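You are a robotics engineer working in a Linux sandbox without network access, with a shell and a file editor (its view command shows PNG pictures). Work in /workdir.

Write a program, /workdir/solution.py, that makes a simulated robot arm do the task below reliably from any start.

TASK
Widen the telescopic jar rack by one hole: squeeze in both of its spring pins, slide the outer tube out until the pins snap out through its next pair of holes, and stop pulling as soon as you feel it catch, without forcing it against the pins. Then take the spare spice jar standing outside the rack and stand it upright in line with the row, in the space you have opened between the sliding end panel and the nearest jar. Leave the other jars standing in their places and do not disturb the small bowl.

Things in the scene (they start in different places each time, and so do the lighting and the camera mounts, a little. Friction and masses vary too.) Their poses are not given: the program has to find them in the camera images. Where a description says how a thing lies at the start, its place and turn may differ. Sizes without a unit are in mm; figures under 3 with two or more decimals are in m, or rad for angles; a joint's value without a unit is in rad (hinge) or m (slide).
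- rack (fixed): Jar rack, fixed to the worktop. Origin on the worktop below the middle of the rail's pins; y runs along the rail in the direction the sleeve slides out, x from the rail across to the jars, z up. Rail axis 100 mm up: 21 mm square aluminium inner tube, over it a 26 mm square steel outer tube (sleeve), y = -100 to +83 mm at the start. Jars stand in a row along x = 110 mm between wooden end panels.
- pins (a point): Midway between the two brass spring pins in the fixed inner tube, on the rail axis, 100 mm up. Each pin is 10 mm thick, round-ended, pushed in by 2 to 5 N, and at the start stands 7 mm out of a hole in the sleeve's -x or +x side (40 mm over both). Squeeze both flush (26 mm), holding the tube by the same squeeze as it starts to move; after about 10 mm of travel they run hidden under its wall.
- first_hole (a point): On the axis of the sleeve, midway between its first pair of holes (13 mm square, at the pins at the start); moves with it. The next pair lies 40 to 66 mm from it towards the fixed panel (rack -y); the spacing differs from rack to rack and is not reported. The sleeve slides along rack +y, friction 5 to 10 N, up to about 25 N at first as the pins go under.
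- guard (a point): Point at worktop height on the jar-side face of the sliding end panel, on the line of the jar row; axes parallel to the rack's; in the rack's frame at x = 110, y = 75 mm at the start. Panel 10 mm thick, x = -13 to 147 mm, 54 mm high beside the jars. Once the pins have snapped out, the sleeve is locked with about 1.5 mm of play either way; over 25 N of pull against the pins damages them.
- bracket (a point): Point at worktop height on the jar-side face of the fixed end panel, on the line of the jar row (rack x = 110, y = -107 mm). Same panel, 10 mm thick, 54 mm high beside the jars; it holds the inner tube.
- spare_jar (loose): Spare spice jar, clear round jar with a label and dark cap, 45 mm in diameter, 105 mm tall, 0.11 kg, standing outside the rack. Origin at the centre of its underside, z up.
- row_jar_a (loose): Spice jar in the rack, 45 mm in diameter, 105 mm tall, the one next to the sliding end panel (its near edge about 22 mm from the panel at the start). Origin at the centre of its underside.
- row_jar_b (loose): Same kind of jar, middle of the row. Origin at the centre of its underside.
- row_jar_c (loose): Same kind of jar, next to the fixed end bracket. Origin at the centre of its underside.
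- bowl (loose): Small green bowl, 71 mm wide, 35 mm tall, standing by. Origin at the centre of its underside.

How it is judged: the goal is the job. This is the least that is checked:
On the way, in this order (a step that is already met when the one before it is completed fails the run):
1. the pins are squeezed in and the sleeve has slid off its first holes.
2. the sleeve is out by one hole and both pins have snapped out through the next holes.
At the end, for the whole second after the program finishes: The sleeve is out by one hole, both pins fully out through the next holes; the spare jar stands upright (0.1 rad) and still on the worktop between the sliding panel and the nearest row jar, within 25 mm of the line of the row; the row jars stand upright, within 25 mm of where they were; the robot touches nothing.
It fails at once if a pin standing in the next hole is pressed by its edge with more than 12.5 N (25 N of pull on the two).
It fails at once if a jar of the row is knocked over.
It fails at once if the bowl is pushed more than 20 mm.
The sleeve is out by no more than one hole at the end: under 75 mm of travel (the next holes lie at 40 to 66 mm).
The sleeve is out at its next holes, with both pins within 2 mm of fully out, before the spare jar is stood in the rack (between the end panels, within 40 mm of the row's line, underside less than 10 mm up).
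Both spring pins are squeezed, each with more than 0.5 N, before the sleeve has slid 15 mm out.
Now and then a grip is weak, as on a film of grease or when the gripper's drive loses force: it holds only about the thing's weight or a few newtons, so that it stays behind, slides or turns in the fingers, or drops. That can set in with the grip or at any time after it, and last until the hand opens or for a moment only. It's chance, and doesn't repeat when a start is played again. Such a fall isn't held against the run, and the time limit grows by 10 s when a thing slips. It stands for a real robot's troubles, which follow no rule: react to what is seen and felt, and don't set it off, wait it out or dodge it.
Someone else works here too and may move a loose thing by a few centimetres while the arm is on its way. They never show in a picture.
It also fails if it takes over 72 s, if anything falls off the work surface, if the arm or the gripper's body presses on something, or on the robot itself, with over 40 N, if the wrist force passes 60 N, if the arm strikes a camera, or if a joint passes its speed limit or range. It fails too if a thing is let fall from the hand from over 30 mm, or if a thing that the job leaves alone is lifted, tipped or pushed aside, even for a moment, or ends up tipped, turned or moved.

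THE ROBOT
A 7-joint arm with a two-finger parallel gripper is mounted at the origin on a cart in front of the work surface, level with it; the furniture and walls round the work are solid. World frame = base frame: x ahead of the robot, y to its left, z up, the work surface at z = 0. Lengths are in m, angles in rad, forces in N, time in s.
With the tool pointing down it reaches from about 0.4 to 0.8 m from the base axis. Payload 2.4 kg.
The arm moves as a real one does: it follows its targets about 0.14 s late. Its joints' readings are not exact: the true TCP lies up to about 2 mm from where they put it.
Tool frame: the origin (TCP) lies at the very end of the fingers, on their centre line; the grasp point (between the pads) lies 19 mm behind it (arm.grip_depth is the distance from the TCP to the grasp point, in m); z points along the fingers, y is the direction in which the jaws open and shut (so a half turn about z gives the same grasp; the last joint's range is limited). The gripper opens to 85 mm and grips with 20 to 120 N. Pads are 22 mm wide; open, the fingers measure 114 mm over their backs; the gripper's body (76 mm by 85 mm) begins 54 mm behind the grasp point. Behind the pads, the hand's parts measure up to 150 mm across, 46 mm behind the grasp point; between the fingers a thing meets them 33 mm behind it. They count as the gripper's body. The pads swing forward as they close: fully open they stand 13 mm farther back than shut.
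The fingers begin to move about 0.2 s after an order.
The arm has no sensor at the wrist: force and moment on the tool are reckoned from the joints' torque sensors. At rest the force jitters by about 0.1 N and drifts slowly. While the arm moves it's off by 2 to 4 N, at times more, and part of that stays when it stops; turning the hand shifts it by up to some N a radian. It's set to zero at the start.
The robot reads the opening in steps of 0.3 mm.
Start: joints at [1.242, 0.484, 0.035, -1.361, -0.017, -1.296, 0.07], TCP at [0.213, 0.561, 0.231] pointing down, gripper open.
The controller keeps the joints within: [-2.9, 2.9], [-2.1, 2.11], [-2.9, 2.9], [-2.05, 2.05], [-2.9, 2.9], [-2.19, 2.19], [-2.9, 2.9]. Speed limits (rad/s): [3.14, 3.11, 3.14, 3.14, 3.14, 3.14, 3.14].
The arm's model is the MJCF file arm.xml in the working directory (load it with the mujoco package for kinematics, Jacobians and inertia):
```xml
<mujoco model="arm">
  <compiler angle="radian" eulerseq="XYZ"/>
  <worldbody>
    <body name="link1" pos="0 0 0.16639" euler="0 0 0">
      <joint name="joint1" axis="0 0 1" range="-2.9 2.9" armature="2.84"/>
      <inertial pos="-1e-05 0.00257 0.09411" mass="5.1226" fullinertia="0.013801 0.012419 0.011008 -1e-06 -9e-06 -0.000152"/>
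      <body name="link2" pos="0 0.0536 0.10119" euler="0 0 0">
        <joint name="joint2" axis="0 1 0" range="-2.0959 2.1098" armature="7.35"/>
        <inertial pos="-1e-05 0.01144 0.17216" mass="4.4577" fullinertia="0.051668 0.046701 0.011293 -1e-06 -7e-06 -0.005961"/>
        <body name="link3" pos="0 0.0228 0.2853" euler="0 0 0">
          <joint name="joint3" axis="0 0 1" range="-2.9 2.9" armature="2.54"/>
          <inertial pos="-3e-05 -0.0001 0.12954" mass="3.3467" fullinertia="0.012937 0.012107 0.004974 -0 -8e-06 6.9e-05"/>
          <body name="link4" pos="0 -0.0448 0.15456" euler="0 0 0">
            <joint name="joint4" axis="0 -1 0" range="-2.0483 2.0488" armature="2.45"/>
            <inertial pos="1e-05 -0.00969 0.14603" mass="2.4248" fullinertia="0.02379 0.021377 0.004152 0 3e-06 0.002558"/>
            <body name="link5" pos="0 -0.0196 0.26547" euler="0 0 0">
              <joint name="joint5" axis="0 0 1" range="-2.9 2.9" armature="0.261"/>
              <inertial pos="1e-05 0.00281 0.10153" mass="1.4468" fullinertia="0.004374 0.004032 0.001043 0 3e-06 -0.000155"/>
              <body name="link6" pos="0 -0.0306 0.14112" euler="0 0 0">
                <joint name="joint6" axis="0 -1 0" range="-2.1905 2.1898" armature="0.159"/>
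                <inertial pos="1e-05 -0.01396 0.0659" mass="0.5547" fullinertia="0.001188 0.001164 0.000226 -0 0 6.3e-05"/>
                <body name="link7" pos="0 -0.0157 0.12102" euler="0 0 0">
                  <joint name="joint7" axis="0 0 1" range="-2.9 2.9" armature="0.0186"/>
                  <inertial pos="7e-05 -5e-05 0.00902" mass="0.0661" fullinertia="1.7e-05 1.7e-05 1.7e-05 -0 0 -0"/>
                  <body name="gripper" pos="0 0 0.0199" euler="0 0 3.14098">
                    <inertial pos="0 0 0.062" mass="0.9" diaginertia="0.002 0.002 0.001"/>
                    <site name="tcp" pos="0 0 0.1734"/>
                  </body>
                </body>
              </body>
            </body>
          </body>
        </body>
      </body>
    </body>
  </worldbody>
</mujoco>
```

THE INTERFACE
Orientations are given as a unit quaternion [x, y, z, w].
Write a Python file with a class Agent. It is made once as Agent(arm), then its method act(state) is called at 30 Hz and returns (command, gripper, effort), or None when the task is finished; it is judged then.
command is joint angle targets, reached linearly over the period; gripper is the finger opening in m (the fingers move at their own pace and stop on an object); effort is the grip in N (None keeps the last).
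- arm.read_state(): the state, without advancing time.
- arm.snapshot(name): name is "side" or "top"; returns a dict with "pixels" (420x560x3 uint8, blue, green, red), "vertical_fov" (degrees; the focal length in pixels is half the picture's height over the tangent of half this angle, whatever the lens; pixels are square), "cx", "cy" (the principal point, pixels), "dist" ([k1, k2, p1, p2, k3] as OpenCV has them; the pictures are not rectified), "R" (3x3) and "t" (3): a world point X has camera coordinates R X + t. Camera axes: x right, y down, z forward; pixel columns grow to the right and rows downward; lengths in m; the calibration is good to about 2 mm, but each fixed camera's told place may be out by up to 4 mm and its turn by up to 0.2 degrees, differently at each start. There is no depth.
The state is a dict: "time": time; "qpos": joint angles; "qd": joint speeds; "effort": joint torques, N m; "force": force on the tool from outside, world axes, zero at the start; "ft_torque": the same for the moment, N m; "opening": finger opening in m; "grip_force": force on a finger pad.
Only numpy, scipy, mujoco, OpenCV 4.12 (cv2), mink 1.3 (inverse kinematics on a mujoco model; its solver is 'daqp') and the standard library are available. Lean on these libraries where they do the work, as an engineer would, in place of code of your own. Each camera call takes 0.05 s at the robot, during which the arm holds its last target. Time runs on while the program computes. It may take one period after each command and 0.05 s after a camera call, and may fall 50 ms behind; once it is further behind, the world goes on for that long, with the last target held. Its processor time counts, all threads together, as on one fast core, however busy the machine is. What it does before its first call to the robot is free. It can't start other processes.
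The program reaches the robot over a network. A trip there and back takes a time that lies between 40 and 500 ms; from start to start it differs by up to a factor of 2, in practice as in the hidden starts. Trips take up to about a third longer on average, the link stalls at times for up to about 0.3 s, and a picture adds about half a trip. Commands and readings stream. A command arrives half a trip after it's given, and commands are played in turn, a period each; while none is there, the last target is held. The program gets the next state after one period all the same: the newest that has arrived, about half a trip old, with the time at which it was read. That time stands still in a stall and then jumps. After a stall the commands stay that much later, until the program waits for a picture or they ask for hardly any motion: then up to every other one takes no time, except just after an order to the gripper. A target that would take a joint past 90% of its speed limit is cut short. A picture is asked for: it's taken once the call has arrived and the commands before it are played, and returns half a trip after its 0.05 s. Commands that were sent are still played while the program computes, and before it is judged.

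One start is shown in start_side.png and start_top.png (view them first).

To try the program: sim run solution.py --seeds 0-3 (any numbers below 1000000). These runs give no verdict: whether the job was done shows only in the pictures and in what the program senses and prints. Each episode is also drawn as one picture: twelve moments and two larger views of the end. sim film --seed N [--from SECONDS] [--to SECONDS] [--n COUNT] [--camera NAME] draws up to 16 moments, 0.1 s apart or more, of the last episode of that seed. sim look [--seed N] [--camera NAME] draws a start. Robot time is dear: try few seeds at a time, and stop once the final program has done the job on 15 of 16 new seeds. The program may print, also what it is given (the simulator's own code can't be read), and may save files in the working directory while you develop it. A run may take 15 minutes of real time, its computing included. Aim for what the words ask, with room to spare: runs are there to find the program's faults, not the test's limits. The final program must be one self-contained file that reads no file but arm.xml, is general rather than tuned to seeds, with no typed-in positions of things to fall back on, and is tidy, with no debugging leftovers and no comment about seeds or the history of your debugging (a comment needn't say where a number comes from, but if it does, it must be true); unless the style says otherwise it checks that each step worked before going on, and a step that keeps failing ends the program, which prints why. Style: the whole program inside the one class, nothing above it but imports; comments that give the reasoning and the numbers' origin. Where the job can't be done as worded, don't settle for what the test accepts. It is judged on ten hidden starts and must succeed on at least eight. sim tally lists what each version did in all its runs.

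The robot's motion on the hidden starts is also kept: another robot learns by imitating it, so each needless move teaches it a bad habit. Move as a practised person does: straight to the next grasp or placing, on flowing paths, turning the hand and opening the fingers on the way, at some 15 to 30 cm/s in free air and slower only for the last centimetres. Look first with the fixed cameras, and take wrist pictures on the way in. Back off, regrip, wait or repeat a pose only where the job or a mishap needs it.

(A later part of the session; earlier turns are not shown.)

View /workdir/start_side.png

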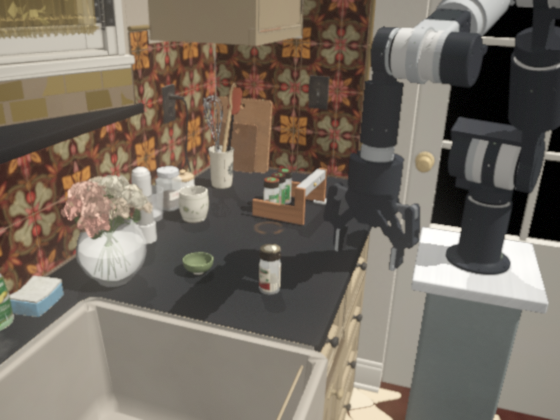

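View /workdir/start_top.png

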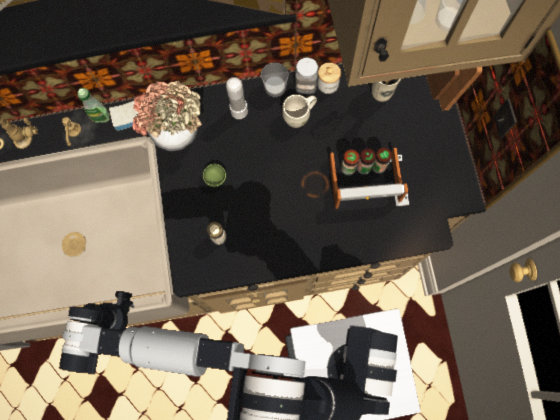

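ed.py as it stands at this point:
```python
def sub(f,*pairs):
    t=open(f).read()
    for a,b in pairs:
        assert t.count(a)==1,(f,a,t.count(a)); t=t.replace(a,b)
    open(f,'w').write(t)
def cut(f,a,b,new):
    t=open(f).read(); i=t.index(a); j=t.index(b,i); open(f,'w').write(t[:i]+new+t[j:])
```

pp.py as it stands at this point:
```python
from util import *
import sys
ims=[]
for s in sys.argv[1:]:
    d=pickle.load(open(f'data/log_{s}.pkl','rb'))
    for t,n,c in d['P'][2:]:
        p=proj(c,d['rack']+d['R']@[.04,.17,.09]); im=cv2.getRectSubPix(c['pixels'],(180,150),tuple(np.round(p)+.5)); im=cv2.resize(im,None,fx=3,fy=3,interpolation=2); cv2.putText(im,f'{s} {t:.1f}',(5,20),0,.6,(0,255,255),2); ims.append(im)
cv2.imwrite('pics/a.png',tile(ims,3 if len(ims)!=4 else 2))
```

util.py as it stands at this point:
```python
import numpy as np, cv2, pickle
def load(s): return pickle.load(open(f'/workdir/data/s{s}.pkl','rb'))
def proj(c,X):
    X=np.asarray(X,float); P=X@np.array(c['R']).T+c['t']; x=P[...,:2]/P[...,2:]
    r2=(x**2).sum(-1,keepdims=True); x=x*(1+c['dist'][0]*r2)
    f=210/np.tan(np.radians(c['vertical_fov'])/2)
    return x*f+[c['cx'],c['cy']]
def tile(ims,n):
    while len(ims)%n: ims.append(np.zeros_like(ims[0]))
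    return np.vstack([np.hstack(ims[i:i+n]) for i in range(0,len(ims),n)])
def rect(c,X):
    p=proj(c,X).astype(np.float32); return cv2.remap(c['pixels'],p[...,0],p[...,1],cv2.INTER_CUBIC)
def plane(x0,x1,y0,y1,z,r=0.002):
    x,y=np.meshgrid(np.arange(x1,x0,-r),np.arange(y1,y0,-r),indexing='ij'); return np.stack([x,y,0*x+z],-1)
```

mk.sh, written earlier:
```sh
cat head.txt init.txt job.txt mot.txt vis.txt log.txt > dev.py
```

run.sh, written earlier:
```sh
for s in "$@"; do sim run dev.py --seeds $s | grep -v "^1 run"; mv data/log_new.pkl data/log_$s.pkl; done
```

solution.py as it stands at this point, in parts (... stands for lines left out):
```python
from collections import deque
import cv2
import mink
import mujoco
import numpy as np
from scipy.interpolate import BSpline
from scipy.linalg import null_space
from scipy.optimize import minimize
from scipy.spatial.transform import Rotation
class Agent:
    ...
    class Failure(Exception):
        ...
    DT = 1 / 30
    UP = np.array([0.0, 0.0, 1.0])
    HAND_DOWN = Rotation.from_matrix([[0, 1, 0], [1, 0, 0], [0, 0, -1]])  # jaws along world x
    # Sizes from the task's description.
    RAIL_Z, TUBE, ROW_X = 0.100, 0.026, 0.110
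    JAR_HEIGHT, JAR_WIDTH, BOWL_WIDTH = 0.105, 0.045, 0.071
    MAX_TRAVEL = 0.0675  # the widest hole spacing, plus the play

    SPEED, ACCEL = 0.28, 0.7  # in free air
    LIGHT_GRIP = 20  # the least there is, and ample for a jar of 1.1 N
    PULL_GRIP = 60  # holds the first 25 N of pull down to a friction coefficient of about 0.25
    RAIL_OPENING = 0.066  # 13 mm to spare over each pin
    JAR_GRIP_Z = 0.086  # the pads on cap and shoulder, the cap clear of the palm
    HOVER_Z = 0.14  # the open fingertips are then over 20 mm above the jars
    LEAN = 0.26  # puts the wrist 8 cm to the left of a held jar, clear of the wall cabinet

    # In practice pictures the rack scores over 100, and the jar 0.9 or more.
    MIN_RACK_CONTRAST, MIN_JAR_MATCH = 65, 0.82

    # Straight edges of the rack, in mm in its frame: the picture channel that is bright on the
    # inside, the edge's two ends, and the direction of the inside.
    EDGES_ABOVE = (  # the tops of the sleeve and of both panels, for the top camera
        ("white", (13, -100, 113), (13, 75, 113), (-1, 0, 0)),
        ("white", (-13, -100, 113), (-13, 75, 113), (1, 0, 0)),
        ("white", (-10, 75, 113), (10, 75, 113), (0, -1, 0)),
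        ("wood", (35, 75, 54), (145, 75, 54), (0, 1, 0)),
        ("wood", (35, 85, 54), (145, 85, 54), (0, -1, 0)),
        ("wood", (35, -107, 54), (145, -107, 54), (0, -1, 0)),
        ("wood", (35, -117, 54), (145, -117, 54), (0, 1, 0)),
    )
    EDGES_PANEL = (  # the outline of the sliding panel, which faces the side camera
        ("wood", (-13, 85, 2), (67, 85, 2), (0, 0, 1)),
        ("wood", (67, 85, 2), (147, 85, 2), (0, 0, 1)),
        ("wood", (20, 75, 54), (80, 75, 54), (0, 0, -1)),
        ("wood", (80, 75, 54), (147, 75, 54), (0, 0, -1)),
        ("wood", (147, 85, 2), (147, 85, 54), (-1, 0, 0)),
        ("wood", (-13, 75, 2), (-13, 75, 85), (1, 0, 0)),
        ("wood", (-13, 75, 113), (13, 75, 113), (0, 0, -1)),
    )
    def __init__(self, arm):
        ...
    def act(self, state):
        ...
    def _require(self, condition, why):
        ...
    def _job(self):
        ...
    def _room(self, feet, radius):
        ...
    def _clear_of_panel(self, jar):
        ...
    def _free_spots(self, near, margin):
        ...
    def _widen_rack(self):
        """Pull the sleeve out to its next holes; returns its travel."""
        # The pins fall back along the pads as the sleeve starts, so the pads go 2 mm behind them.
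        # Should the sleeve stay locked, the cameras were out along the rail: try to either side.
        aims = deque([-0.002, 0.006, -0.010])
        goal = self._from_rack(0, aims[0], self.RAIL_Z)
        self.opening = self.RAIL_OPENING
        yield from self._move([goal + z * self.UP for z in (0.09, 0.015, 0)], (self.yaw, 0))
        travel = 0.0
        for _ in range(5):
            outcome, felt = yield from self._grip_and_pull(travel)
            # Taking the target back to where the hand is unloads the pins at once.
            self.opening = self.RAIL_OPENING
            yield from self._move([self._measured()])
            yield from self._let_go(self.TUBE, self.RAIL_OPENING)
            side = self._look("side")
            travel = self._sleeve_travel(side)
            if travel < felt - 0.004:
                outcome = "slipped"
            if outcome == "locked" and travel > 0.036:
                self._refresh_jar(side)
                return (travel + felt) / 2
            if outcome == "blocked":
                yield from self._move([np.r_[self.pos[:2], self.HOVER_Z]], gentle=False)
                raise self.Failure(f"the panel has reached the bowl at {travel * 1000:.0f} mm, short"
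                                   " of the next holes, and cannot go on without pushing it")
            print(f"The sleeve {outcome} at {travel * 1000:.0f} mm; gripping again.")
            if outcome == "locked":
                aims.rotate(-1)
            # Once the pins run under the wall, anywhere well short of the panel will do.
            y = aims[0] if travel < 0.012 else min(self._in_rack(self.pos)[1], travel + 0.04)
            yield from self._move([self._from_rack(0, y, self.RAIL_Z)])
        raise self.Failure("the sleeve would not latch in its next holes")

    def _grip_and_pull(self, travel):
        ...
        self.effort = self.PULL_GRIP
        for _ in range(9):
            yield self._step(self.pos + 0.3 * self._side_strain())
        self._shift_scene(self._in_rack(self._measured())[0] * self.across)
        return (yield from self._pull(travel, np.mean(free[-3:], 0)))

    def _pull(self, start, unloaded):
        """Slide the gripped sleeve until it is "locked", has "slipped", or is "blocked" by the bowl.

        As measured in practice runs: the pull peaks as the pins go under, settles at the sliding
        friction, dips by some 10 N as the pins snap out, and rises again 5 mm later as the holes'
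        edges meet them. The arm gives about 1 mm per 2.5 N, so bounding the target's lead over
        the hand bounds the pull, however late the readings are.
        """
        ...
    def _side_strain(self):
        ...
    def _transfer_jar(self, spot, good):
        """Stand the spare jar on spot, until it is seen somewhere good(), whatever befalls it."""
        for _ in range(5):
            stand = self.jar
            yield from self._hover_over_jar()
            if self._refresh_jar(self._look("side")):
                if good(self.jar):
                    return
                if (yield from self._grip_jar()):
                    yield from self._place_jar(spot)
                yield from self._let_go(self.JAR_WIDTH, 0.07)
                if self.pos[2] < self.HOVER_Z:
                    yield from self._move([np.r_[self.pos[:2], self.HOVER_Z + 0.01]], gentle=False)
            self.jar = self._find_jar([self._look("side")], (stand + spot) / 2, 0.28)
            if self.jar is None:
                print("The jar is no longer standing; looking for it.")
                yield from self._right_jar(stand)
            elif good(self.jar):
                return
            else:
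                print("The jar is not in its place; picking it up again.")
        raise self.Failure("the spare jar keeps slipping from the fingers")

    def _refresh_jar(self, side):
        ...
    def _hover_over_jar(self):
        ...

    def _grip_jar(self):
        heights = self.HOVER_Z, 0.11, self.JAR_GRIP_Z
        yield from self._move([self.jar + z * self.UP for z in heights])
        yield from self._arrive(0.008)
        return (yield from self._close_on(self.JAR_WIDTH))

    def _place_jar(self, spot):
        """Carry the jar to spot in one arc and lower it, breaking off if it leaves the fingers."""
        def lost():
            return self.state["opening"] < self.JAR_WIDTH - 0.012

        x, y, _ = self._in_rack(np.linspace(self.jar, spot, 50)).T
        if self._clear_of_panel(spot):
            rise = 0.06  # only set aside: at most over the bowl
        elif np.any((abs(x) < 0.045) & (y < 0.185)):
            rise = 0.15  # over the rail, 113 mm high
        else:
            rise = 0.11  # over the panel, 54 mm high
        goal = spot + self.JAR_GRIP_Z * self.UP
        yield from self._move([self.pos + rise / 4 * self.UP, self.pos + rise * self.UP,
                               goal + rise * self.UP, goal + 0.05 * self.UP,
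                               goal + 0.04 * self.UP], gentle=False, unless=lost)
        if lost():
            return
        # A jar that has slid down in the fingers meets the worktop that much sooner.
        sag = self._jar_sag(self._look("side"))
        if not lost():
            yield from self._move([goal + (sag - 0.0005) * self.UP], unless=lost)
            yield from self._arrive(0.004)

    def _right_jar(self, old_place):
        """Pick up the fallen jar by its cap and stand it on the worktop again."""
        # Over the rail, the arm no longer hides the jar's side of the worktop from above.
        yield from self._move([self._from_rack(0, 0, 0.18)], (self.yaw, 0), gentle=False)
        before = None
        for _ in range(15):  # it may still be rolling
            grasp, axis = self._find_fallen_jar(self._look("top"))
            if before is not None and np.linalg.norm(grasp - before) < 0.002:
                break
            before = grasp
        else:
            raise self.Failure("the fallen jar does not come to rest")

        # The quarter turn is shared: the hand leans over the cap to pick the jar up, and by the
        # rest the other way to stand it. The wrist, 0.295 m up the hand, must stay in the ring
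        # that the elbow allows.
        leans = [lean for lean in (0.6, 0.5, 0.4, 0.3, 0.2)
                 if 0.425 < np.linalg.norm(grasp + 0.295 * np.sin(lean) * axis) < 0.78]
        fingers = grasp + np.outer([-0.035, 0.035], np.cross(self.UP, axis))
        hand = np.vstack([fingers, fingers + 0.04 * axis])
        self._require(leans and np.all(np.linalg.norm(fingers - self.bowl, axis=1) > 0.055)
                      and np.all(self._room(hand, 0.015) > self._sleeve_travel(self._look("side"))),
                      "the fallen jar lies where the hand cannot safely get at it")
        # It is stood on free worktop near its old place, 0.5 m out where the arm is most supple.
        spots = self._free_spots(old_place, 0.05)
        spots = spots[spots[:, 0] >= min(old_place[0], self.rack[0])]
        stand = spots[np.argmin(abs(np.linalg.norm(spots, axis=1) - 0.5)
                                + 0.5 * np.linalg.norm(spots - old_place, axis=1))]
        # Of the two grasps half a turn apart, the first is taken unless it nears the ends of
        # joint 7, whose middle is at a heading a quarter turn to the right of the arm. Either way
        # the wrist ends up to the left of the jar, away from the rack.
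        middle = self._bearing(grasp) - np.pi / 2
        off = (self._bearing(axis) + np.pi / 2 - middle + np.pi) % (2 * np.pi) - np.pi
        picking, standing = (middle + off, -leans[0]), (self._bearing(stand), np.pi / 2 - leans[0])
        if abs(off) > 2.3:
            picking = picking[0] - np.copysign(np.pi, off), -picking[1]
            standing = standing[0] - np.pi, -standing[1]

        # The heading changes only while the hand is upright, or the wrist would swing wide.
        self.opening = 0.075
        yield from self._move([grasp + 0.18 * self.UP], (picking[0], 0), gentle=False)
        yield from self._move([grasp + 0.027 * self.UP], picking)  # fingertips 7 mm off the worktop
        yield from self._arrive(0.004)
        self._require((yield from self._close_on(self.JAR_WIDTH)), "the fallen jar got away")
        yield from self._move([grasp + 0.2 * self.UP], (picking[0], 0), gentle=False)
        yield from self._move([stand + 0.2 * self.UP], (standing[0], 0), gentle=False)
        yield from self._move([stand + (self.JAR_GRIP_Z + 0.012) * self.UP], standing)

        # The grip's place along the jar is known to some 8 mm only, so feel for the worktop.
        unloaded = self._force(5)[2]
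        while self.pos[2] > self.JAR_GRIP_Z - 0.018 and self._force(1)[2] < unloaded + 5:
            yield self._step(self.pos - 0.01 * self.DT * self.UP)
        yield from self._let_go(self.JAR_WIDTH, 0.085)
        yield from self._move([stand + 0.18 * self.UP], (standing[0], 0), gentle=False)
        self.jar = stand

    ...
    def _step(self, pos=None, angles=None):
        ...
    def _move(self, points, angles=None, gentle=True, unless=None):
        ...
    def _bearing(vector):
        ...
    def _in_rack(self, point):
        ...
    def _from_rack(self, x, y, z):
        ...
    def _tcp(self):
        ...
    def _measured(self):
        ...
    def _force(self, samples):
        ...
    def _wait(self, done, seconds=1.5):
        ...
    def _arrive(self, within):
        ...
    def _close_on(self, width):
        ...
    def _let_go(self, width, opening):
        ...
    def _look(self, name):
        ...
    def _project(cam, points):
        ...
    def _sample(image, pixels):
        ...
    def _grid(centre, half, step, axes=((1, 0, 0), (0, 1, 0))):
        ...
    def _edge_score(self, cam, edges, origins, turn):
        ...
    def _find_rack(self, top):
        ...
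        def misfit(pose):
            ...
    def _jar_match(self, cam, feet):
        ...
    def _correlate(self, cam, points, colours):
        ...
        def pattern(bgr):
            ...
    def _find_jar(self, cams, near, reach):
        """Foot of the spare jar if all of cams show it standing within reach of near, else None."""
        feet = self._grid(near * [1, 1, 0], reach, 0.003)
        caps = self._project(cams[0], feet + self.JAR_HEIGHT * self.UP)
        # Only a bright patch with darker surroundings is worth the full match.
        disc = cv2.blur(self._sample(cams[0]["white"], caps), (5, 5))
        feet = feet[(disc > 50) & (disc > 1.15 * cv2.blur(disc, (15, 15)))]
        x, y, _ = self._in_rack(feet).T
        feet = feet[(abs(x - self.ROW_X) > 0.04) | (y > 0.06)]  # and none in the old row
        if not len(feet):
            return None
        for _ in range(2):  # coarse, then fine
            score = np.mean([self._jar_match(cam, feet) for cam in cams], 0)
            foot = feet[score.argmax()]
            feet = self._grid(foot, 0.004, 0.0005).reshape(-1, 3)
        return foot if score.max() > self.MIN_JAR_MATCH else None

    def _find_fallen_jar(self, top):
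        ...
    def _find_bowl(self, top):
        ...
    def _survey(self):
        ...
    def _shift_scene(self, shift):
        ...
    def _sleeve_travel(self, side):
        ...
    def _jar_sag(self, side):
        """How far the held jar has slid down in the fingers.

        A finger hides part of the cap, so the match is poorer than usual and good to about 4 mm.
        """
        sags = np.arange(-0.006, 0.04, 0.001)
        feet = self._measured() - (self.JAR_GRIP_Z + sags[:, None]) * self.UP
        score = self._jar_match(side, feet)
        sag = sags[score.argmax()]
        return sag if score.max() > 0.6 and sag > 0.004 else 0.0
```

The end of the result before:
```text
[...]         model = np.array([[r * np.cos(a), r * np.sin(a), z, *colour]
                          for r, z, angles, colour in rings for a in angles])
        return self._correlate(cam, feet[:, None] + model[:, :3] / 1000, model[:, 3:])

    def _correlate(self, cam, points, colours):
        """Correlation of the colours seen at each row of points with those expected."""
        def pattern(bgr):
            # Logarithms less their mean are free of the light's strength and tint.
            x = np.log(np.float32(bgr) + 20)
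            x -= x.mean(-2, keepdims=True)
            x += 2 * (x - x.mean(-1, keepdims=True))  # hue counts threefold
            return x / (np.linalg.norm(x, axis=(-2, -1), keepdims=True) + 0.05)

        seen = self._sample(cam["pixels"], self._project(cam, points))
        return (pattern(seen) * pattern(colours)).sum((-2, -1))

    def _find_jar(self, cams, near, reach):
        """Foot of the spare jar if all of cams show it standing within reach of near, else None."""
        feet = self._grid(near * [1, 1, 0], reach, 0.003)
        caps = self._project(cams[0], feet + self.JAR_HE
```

```bash
cd /workdir; python - <<'E'
from ed import *
sub('head.txt',("and the jar 0.9 or more","and the jar about 0.9 or more"),("about 0.25","about 0.2"))
sub('init.txt',("0.085, 20","0.085, self.LIGHT_GRIP"))
sub('job.txt',('''f"the panel has reached the bowl at {travel * 1000:.0f} mm, short"
                                   " of the next holes, and cannot go on without pushing it")''','''f"the panel has reached the bowl at {travel * 1000:.0f} mm,"
                                   " short of the next holes, and cannot go on without pushing it")'''),
('''Slide the gripped sleeve until it is "locked", has "slipped", or''','''Slide the sleeve until it is "locked", has "slipped", or'''),
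("0.5 m out where the arm is most supple.","about 0.5 m out for easy reach."),
('''        self._require((yield from self._close_on(self.JAR_WIDTH)), "the fallen jar got away")
        yield from self._move([grasp + 0.2 * self.UP], (picking[0], 0), gentle=False)
''','''        held = yield from self._close_on(self.JAR_WIDTH)
        if not held:
            yield from self._let_go(self.JAR_WIDTH, 0.075)
        yield from self._move([grasp + 0.2 * self.UP], (picking[0], 0), gentle=False)
        if not held or self._jar_lost():
            return None
'''),
("        self.jar = stand\n","        return stand\n"),
('and stand it on the worktop again."""','and stand it; returns where, or None if it slipped."""'),
('''        def lost():
            return self.state["opening"] < self.JAR_WIDTH - 0.012

''',''),
("    def _place_jar(self",'''    def _jar_lost(self):
        return self.state["opening"] < self.JAR_WIDTH - 0.012

    def _place_jar(self'''),
("gentle=False, unless=lost","gentle=False, unless=self._jar_lost"),("if lost():","if self._jar_lost():"),("if not lost():","if not self._jar_lost():"),("self.UP], unless=lost","self.UP], unless=self._jar_lost"),
('''        for _ in range(5):
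            stand = self.jar
''','''        stand = self.jar
        for _ in range(5):
            if self.jar is None:
                self.jar = yield from self._right_jar(stand)
                if self.jar is None:
                    continue
            stand = self.jar
'''),("                yield from self._right_jar(stand)\n",""))
sub('vis.txt',("        feet = self._measured() - (self.JAR_GRIP_Z + sags[:, None]) * self.UP\n","""        # When the picture is taken, the lagging arm is still about 5 mm above its target.
        feet = self.pos + (0.005 - self.JAR_GRIP_Z - sags[:, None]) * self.UP
"""),("if all of cams show it","if cams together show it"))
E
sh mk.sh; awk 'length>100{print FILENAME": "FNR}' solution.py; sim run solution.py --seeds 100-107 | grep -v -e drawn -e printed
```

```text
solution.py: 605
seed 100: ran (21.37 s, 0.34 s of it while the program computed)
  peaks (forces smoothed over 0.04 s; joint_speed as a share of its limit): {'wrist_N': 28.42, 'joint_speed': 0.28}
    Done: sleeve out by 67 mm, jar at x = 112, y = 96 mm.
seed 101: ran (19.65 s, 0.33 s of it while the program computed)
  peaks (forces smoothed over 0.04 s; joint_speed as a share of its limit): {'wrist_N': 21.21, 'joint_speed': 0.28}
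    Done: sleeve out by 49 mm, jar at x = 112, y = 89 mm.
seed 102: ran (22.32 s, 0.33 s of it while the program computed)
  peaks (forces smoothed over 0.04 s; joint_speed as a share of its limit): {'wrist_N': 29.0, 'joint_speed': 0.31}; upsets: ['spare_jar was moved 26 mm at 2.1 s']
    The jar is no longer standing; looking for it.
    Stopped: the spare jar has fallen and cannot be seen.
seed 103: ran (20.89 s, 0.36 s of it while the program computed)
  peaks (forces smoothed over 0.04 s; joint_speed as a share of its limit): {'wrist_N': 23.07, 'joint_speed': 0.31}; upsets: ['spare_jar was moved 18 mm at 1.8 s']
    Done: sleeve out by 63 mm, jar at x = 110, y = 94 mm.
seed 104: ran (19.77 s, 0.37 s of it while the program computed)
  peaks (forces smoothed over 0.04 s; joint_speed as a share of its limit): {'wrist_N': 27.31, 'joint_speed': 0.25}
    Done: sleeve out by 51 mm, jar at x = 112, y = 91 mm.
seed 105: ran (19.67 s, 0.29 s of it while the program computed)
  peaks (forces smoothed over 0.04 s; joint_speed as a share of its limit): {'wrist_N': 20.88, 'joint_speed': 0.26}; upsets: ['spare_jar was moved 29 mm at 2.1 s']
    Done: sleeve out by 52 mm, jar at x = 113, y = 88 mm.
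seed 106: ran (22.52 s, 0.26 s of it while the program computed)
  peaks (forces smoothed over 0.04 s; joint_speed as a share of its limit): {'wrist_N': 20.7, 'joint_speed': 0.31}
    Done: sleeve out by 66 mm, jar at x = 113, y = 96 mm.
seed 107: ran (21.06 s, 0.32 s of it while the program computed)
  peaks (forces smoothed over 0.04 s; joint_speed as a share of its limit): {'wrist_N': 29.09, 'joint_speed': 0.31}
    Done: sleeve out by 55 mm, jar at x = 112, y = 88 mm.
8 run
```

```bash
cd /workdir; sim film --seed 102 --from 15 --to 21 --n 16 --camera side | tee o.txt; cp $(grep -o '/workdir/pics/[^ ]*png' o.txt | head -1) pics/a.png; cp $(ls -tr pics/film_*_102.png | head -1) pics/b.png
```

View /workdir/pics/a.png

View /workdir/pics/b.png

```text
picture: /workdir/pics/part_0_102.png
```

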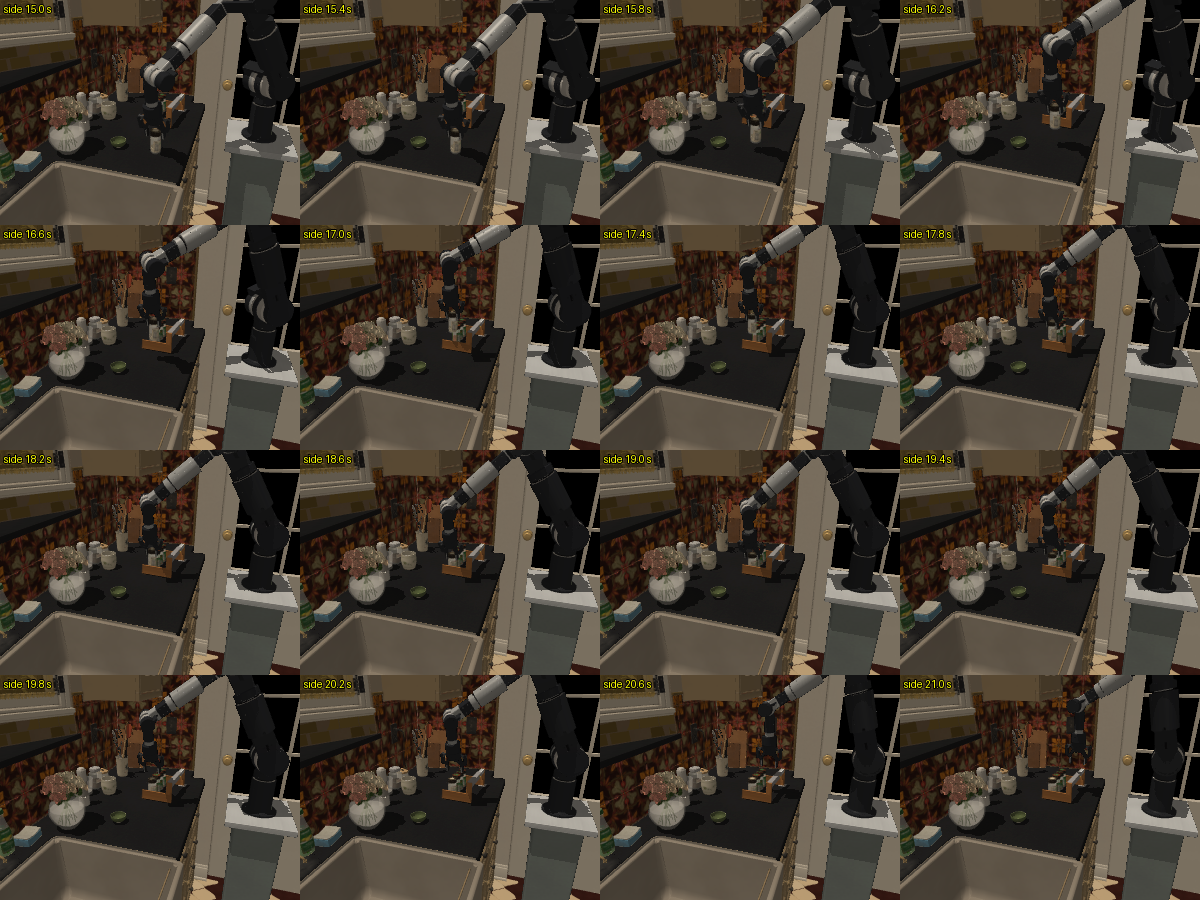

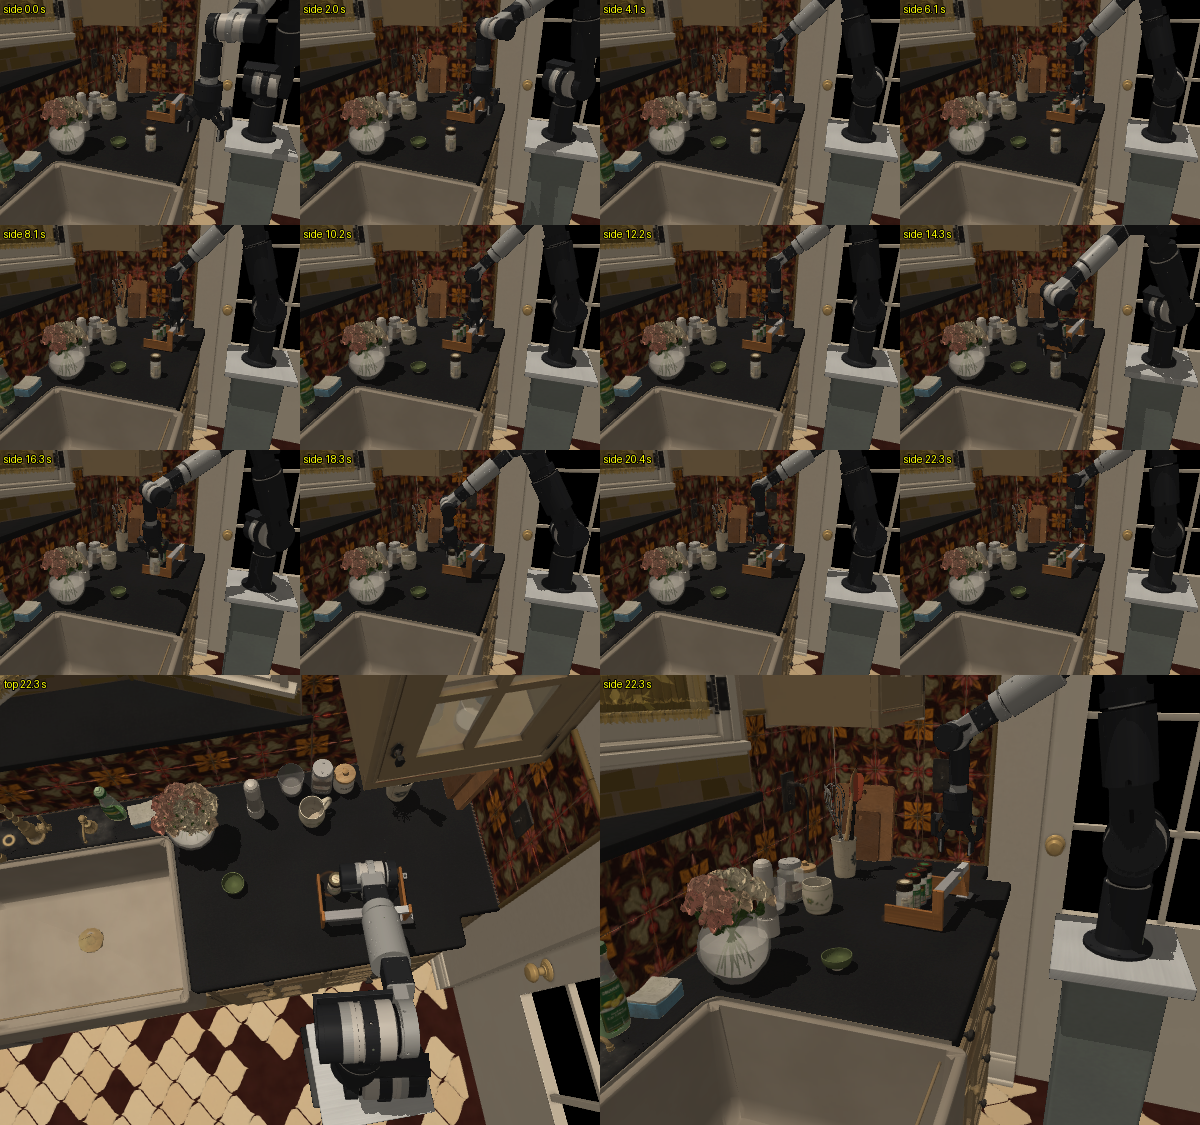

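```bash
cd /workdir; sh run.sh 102; python pp.py 102
cat > t5.py <<'E'
from util import *
import glob
exec(open('dev.py').read())
for f in sorted(glob.glob('data/log_[0-9]*.pkl')):
    d=pickle.load(open(f,'rb')); a=_A(None); out=[]
    for t,n,c in d['P'][3:]:
        l=[l for l in d['L'] if l['time']<=t][-1]
        if n=='top' or l['op']==0 or not .13<l['cmd'][2]<.16: continue
        w=c['pixels'][...,0].astype('f4'); F=a._grid(l['cmd']*[1,1,0],.045,.003); sc=a._jar_match(c,F.reshape(-1,3)); i=sc.argmax()
        disc=cv2.blur(a._sample(w,a._project(c,F+.105*a.UP)),(5,5)); r=disc/cv2.blur(disc,(15,15))
        out.append('%.2f lvl %d ratio %.2f |'%(sc[i],disc.ravel()[i],r.ravel()[i]))
    print(f,*out)
E
python t5.py
```

View /workdir/pics/a.png

```text
seed 102: ran (22.19 s, 0.33 s of it while the program computed)
  peaks (forces smoothed over 0.04 s; joint_speed as a share of its limit): {'wrist_N': 28.86, 'joint_speed': 0.3}; upsets: ['spare_jar was moved 26 mm at 2.1 s']
  printed:
    jar 2 [0.464  0.2958 0.    ] 0.96 0.69
    bowl 0.9084668192219679
    dx [-0.0026 -0.0021  0.1002]
    catch 6.30992765347806 9.505800525085748 0.3666999999999998 0.05357673407636392
    11.225 locked camera 0.06 felt 0.0594
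    jar 1 [0.4338 0.3027 0.    ] 0.96 0.4
    jar 1 [0.4343 0.3022 0.    ] 0.85 0.48
    sag -0.002 0.77
    jar 1 [5.436e-01 4.000e-04 0.000e+00] 0.81 0.63
    The jar is no longer standing; looking for it.
    Stopped: the spare jar has fallen and cannot be seen.
seed 102 drawn, picture: /workdir/pics/film_59_102.png
data/log_0.pkl
data/log_1.pkl 0.96 lvl 220 ratio 1.65 | 0.95 lvl 220 ratio 1.62 |
data/log_102.pkl 0.84 lvl 145 ratio 1.42 | 0.81 lvl 126 ratio 1.35 |
data/log_11.pkl 0.93 lvl 181 ratio 1.48 | 0.91 lvl 174 ratio 1.58 |
data/log_15.pkl 0.96 lvl 229 ratio 1.66 | 0.94 lvl 230 ratio 1.59 |
data/log_16.pkl 0.96 lvl 200 ratio 1.88 | 0.94 lvl 206 ratio 1.58 |
data/log_17.pkl 0.91 lvl 153 ratio 1.66 | 0.91 lvl 162 ratio 1.68 |
data/log_20.pkl 0.96 lvl 231 ratio 1.57 | 0.95 lvl 224 ratio 1.56 |
data/log_21.pkl 0.95 lvl 247 ratio 1.64 | 0.94 lvl 241 ratio 1.56 |
data/log_22.pkl 0.91 lvl 144 ratio 1.53 | 0.89 lvl 137 ratio 1.47 |
data/log_23.pkl 0.93 lvl 159 ratio 1.66 | 0.93 lvl 174 ratio 1.65 |
data/log_24.pkl 0.96 lvl 217 ratio 1.85 | 0.94 lvl 219 ratio 1.61 |
data/log_25.pkl 0.94 lvl 202 ratio 1.70 | 0.92 lvl 177 ratio 1.54 |
data/log_26.pkl 0.93 lvl 159 ratio 1.61 | 0.93 lvl 164 ratio 1.55 |
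data/log_27.pkl 0.95 lvl 217 ratio 1.57 |
data/log_4.pkl 0.92 lvl 155 ratio 1.40 | 0.90 lvl 148 ratio 1.41 | 0.93 lvl 156 ratio 1.54 |
data/log_8.pkl
data/log_9.pkl 0.95 lvl 220 ratio 1.60 | 0.95 lvl 205 ratio 1.57 | 0.95 lvl 214 ratio 1.55 |
```

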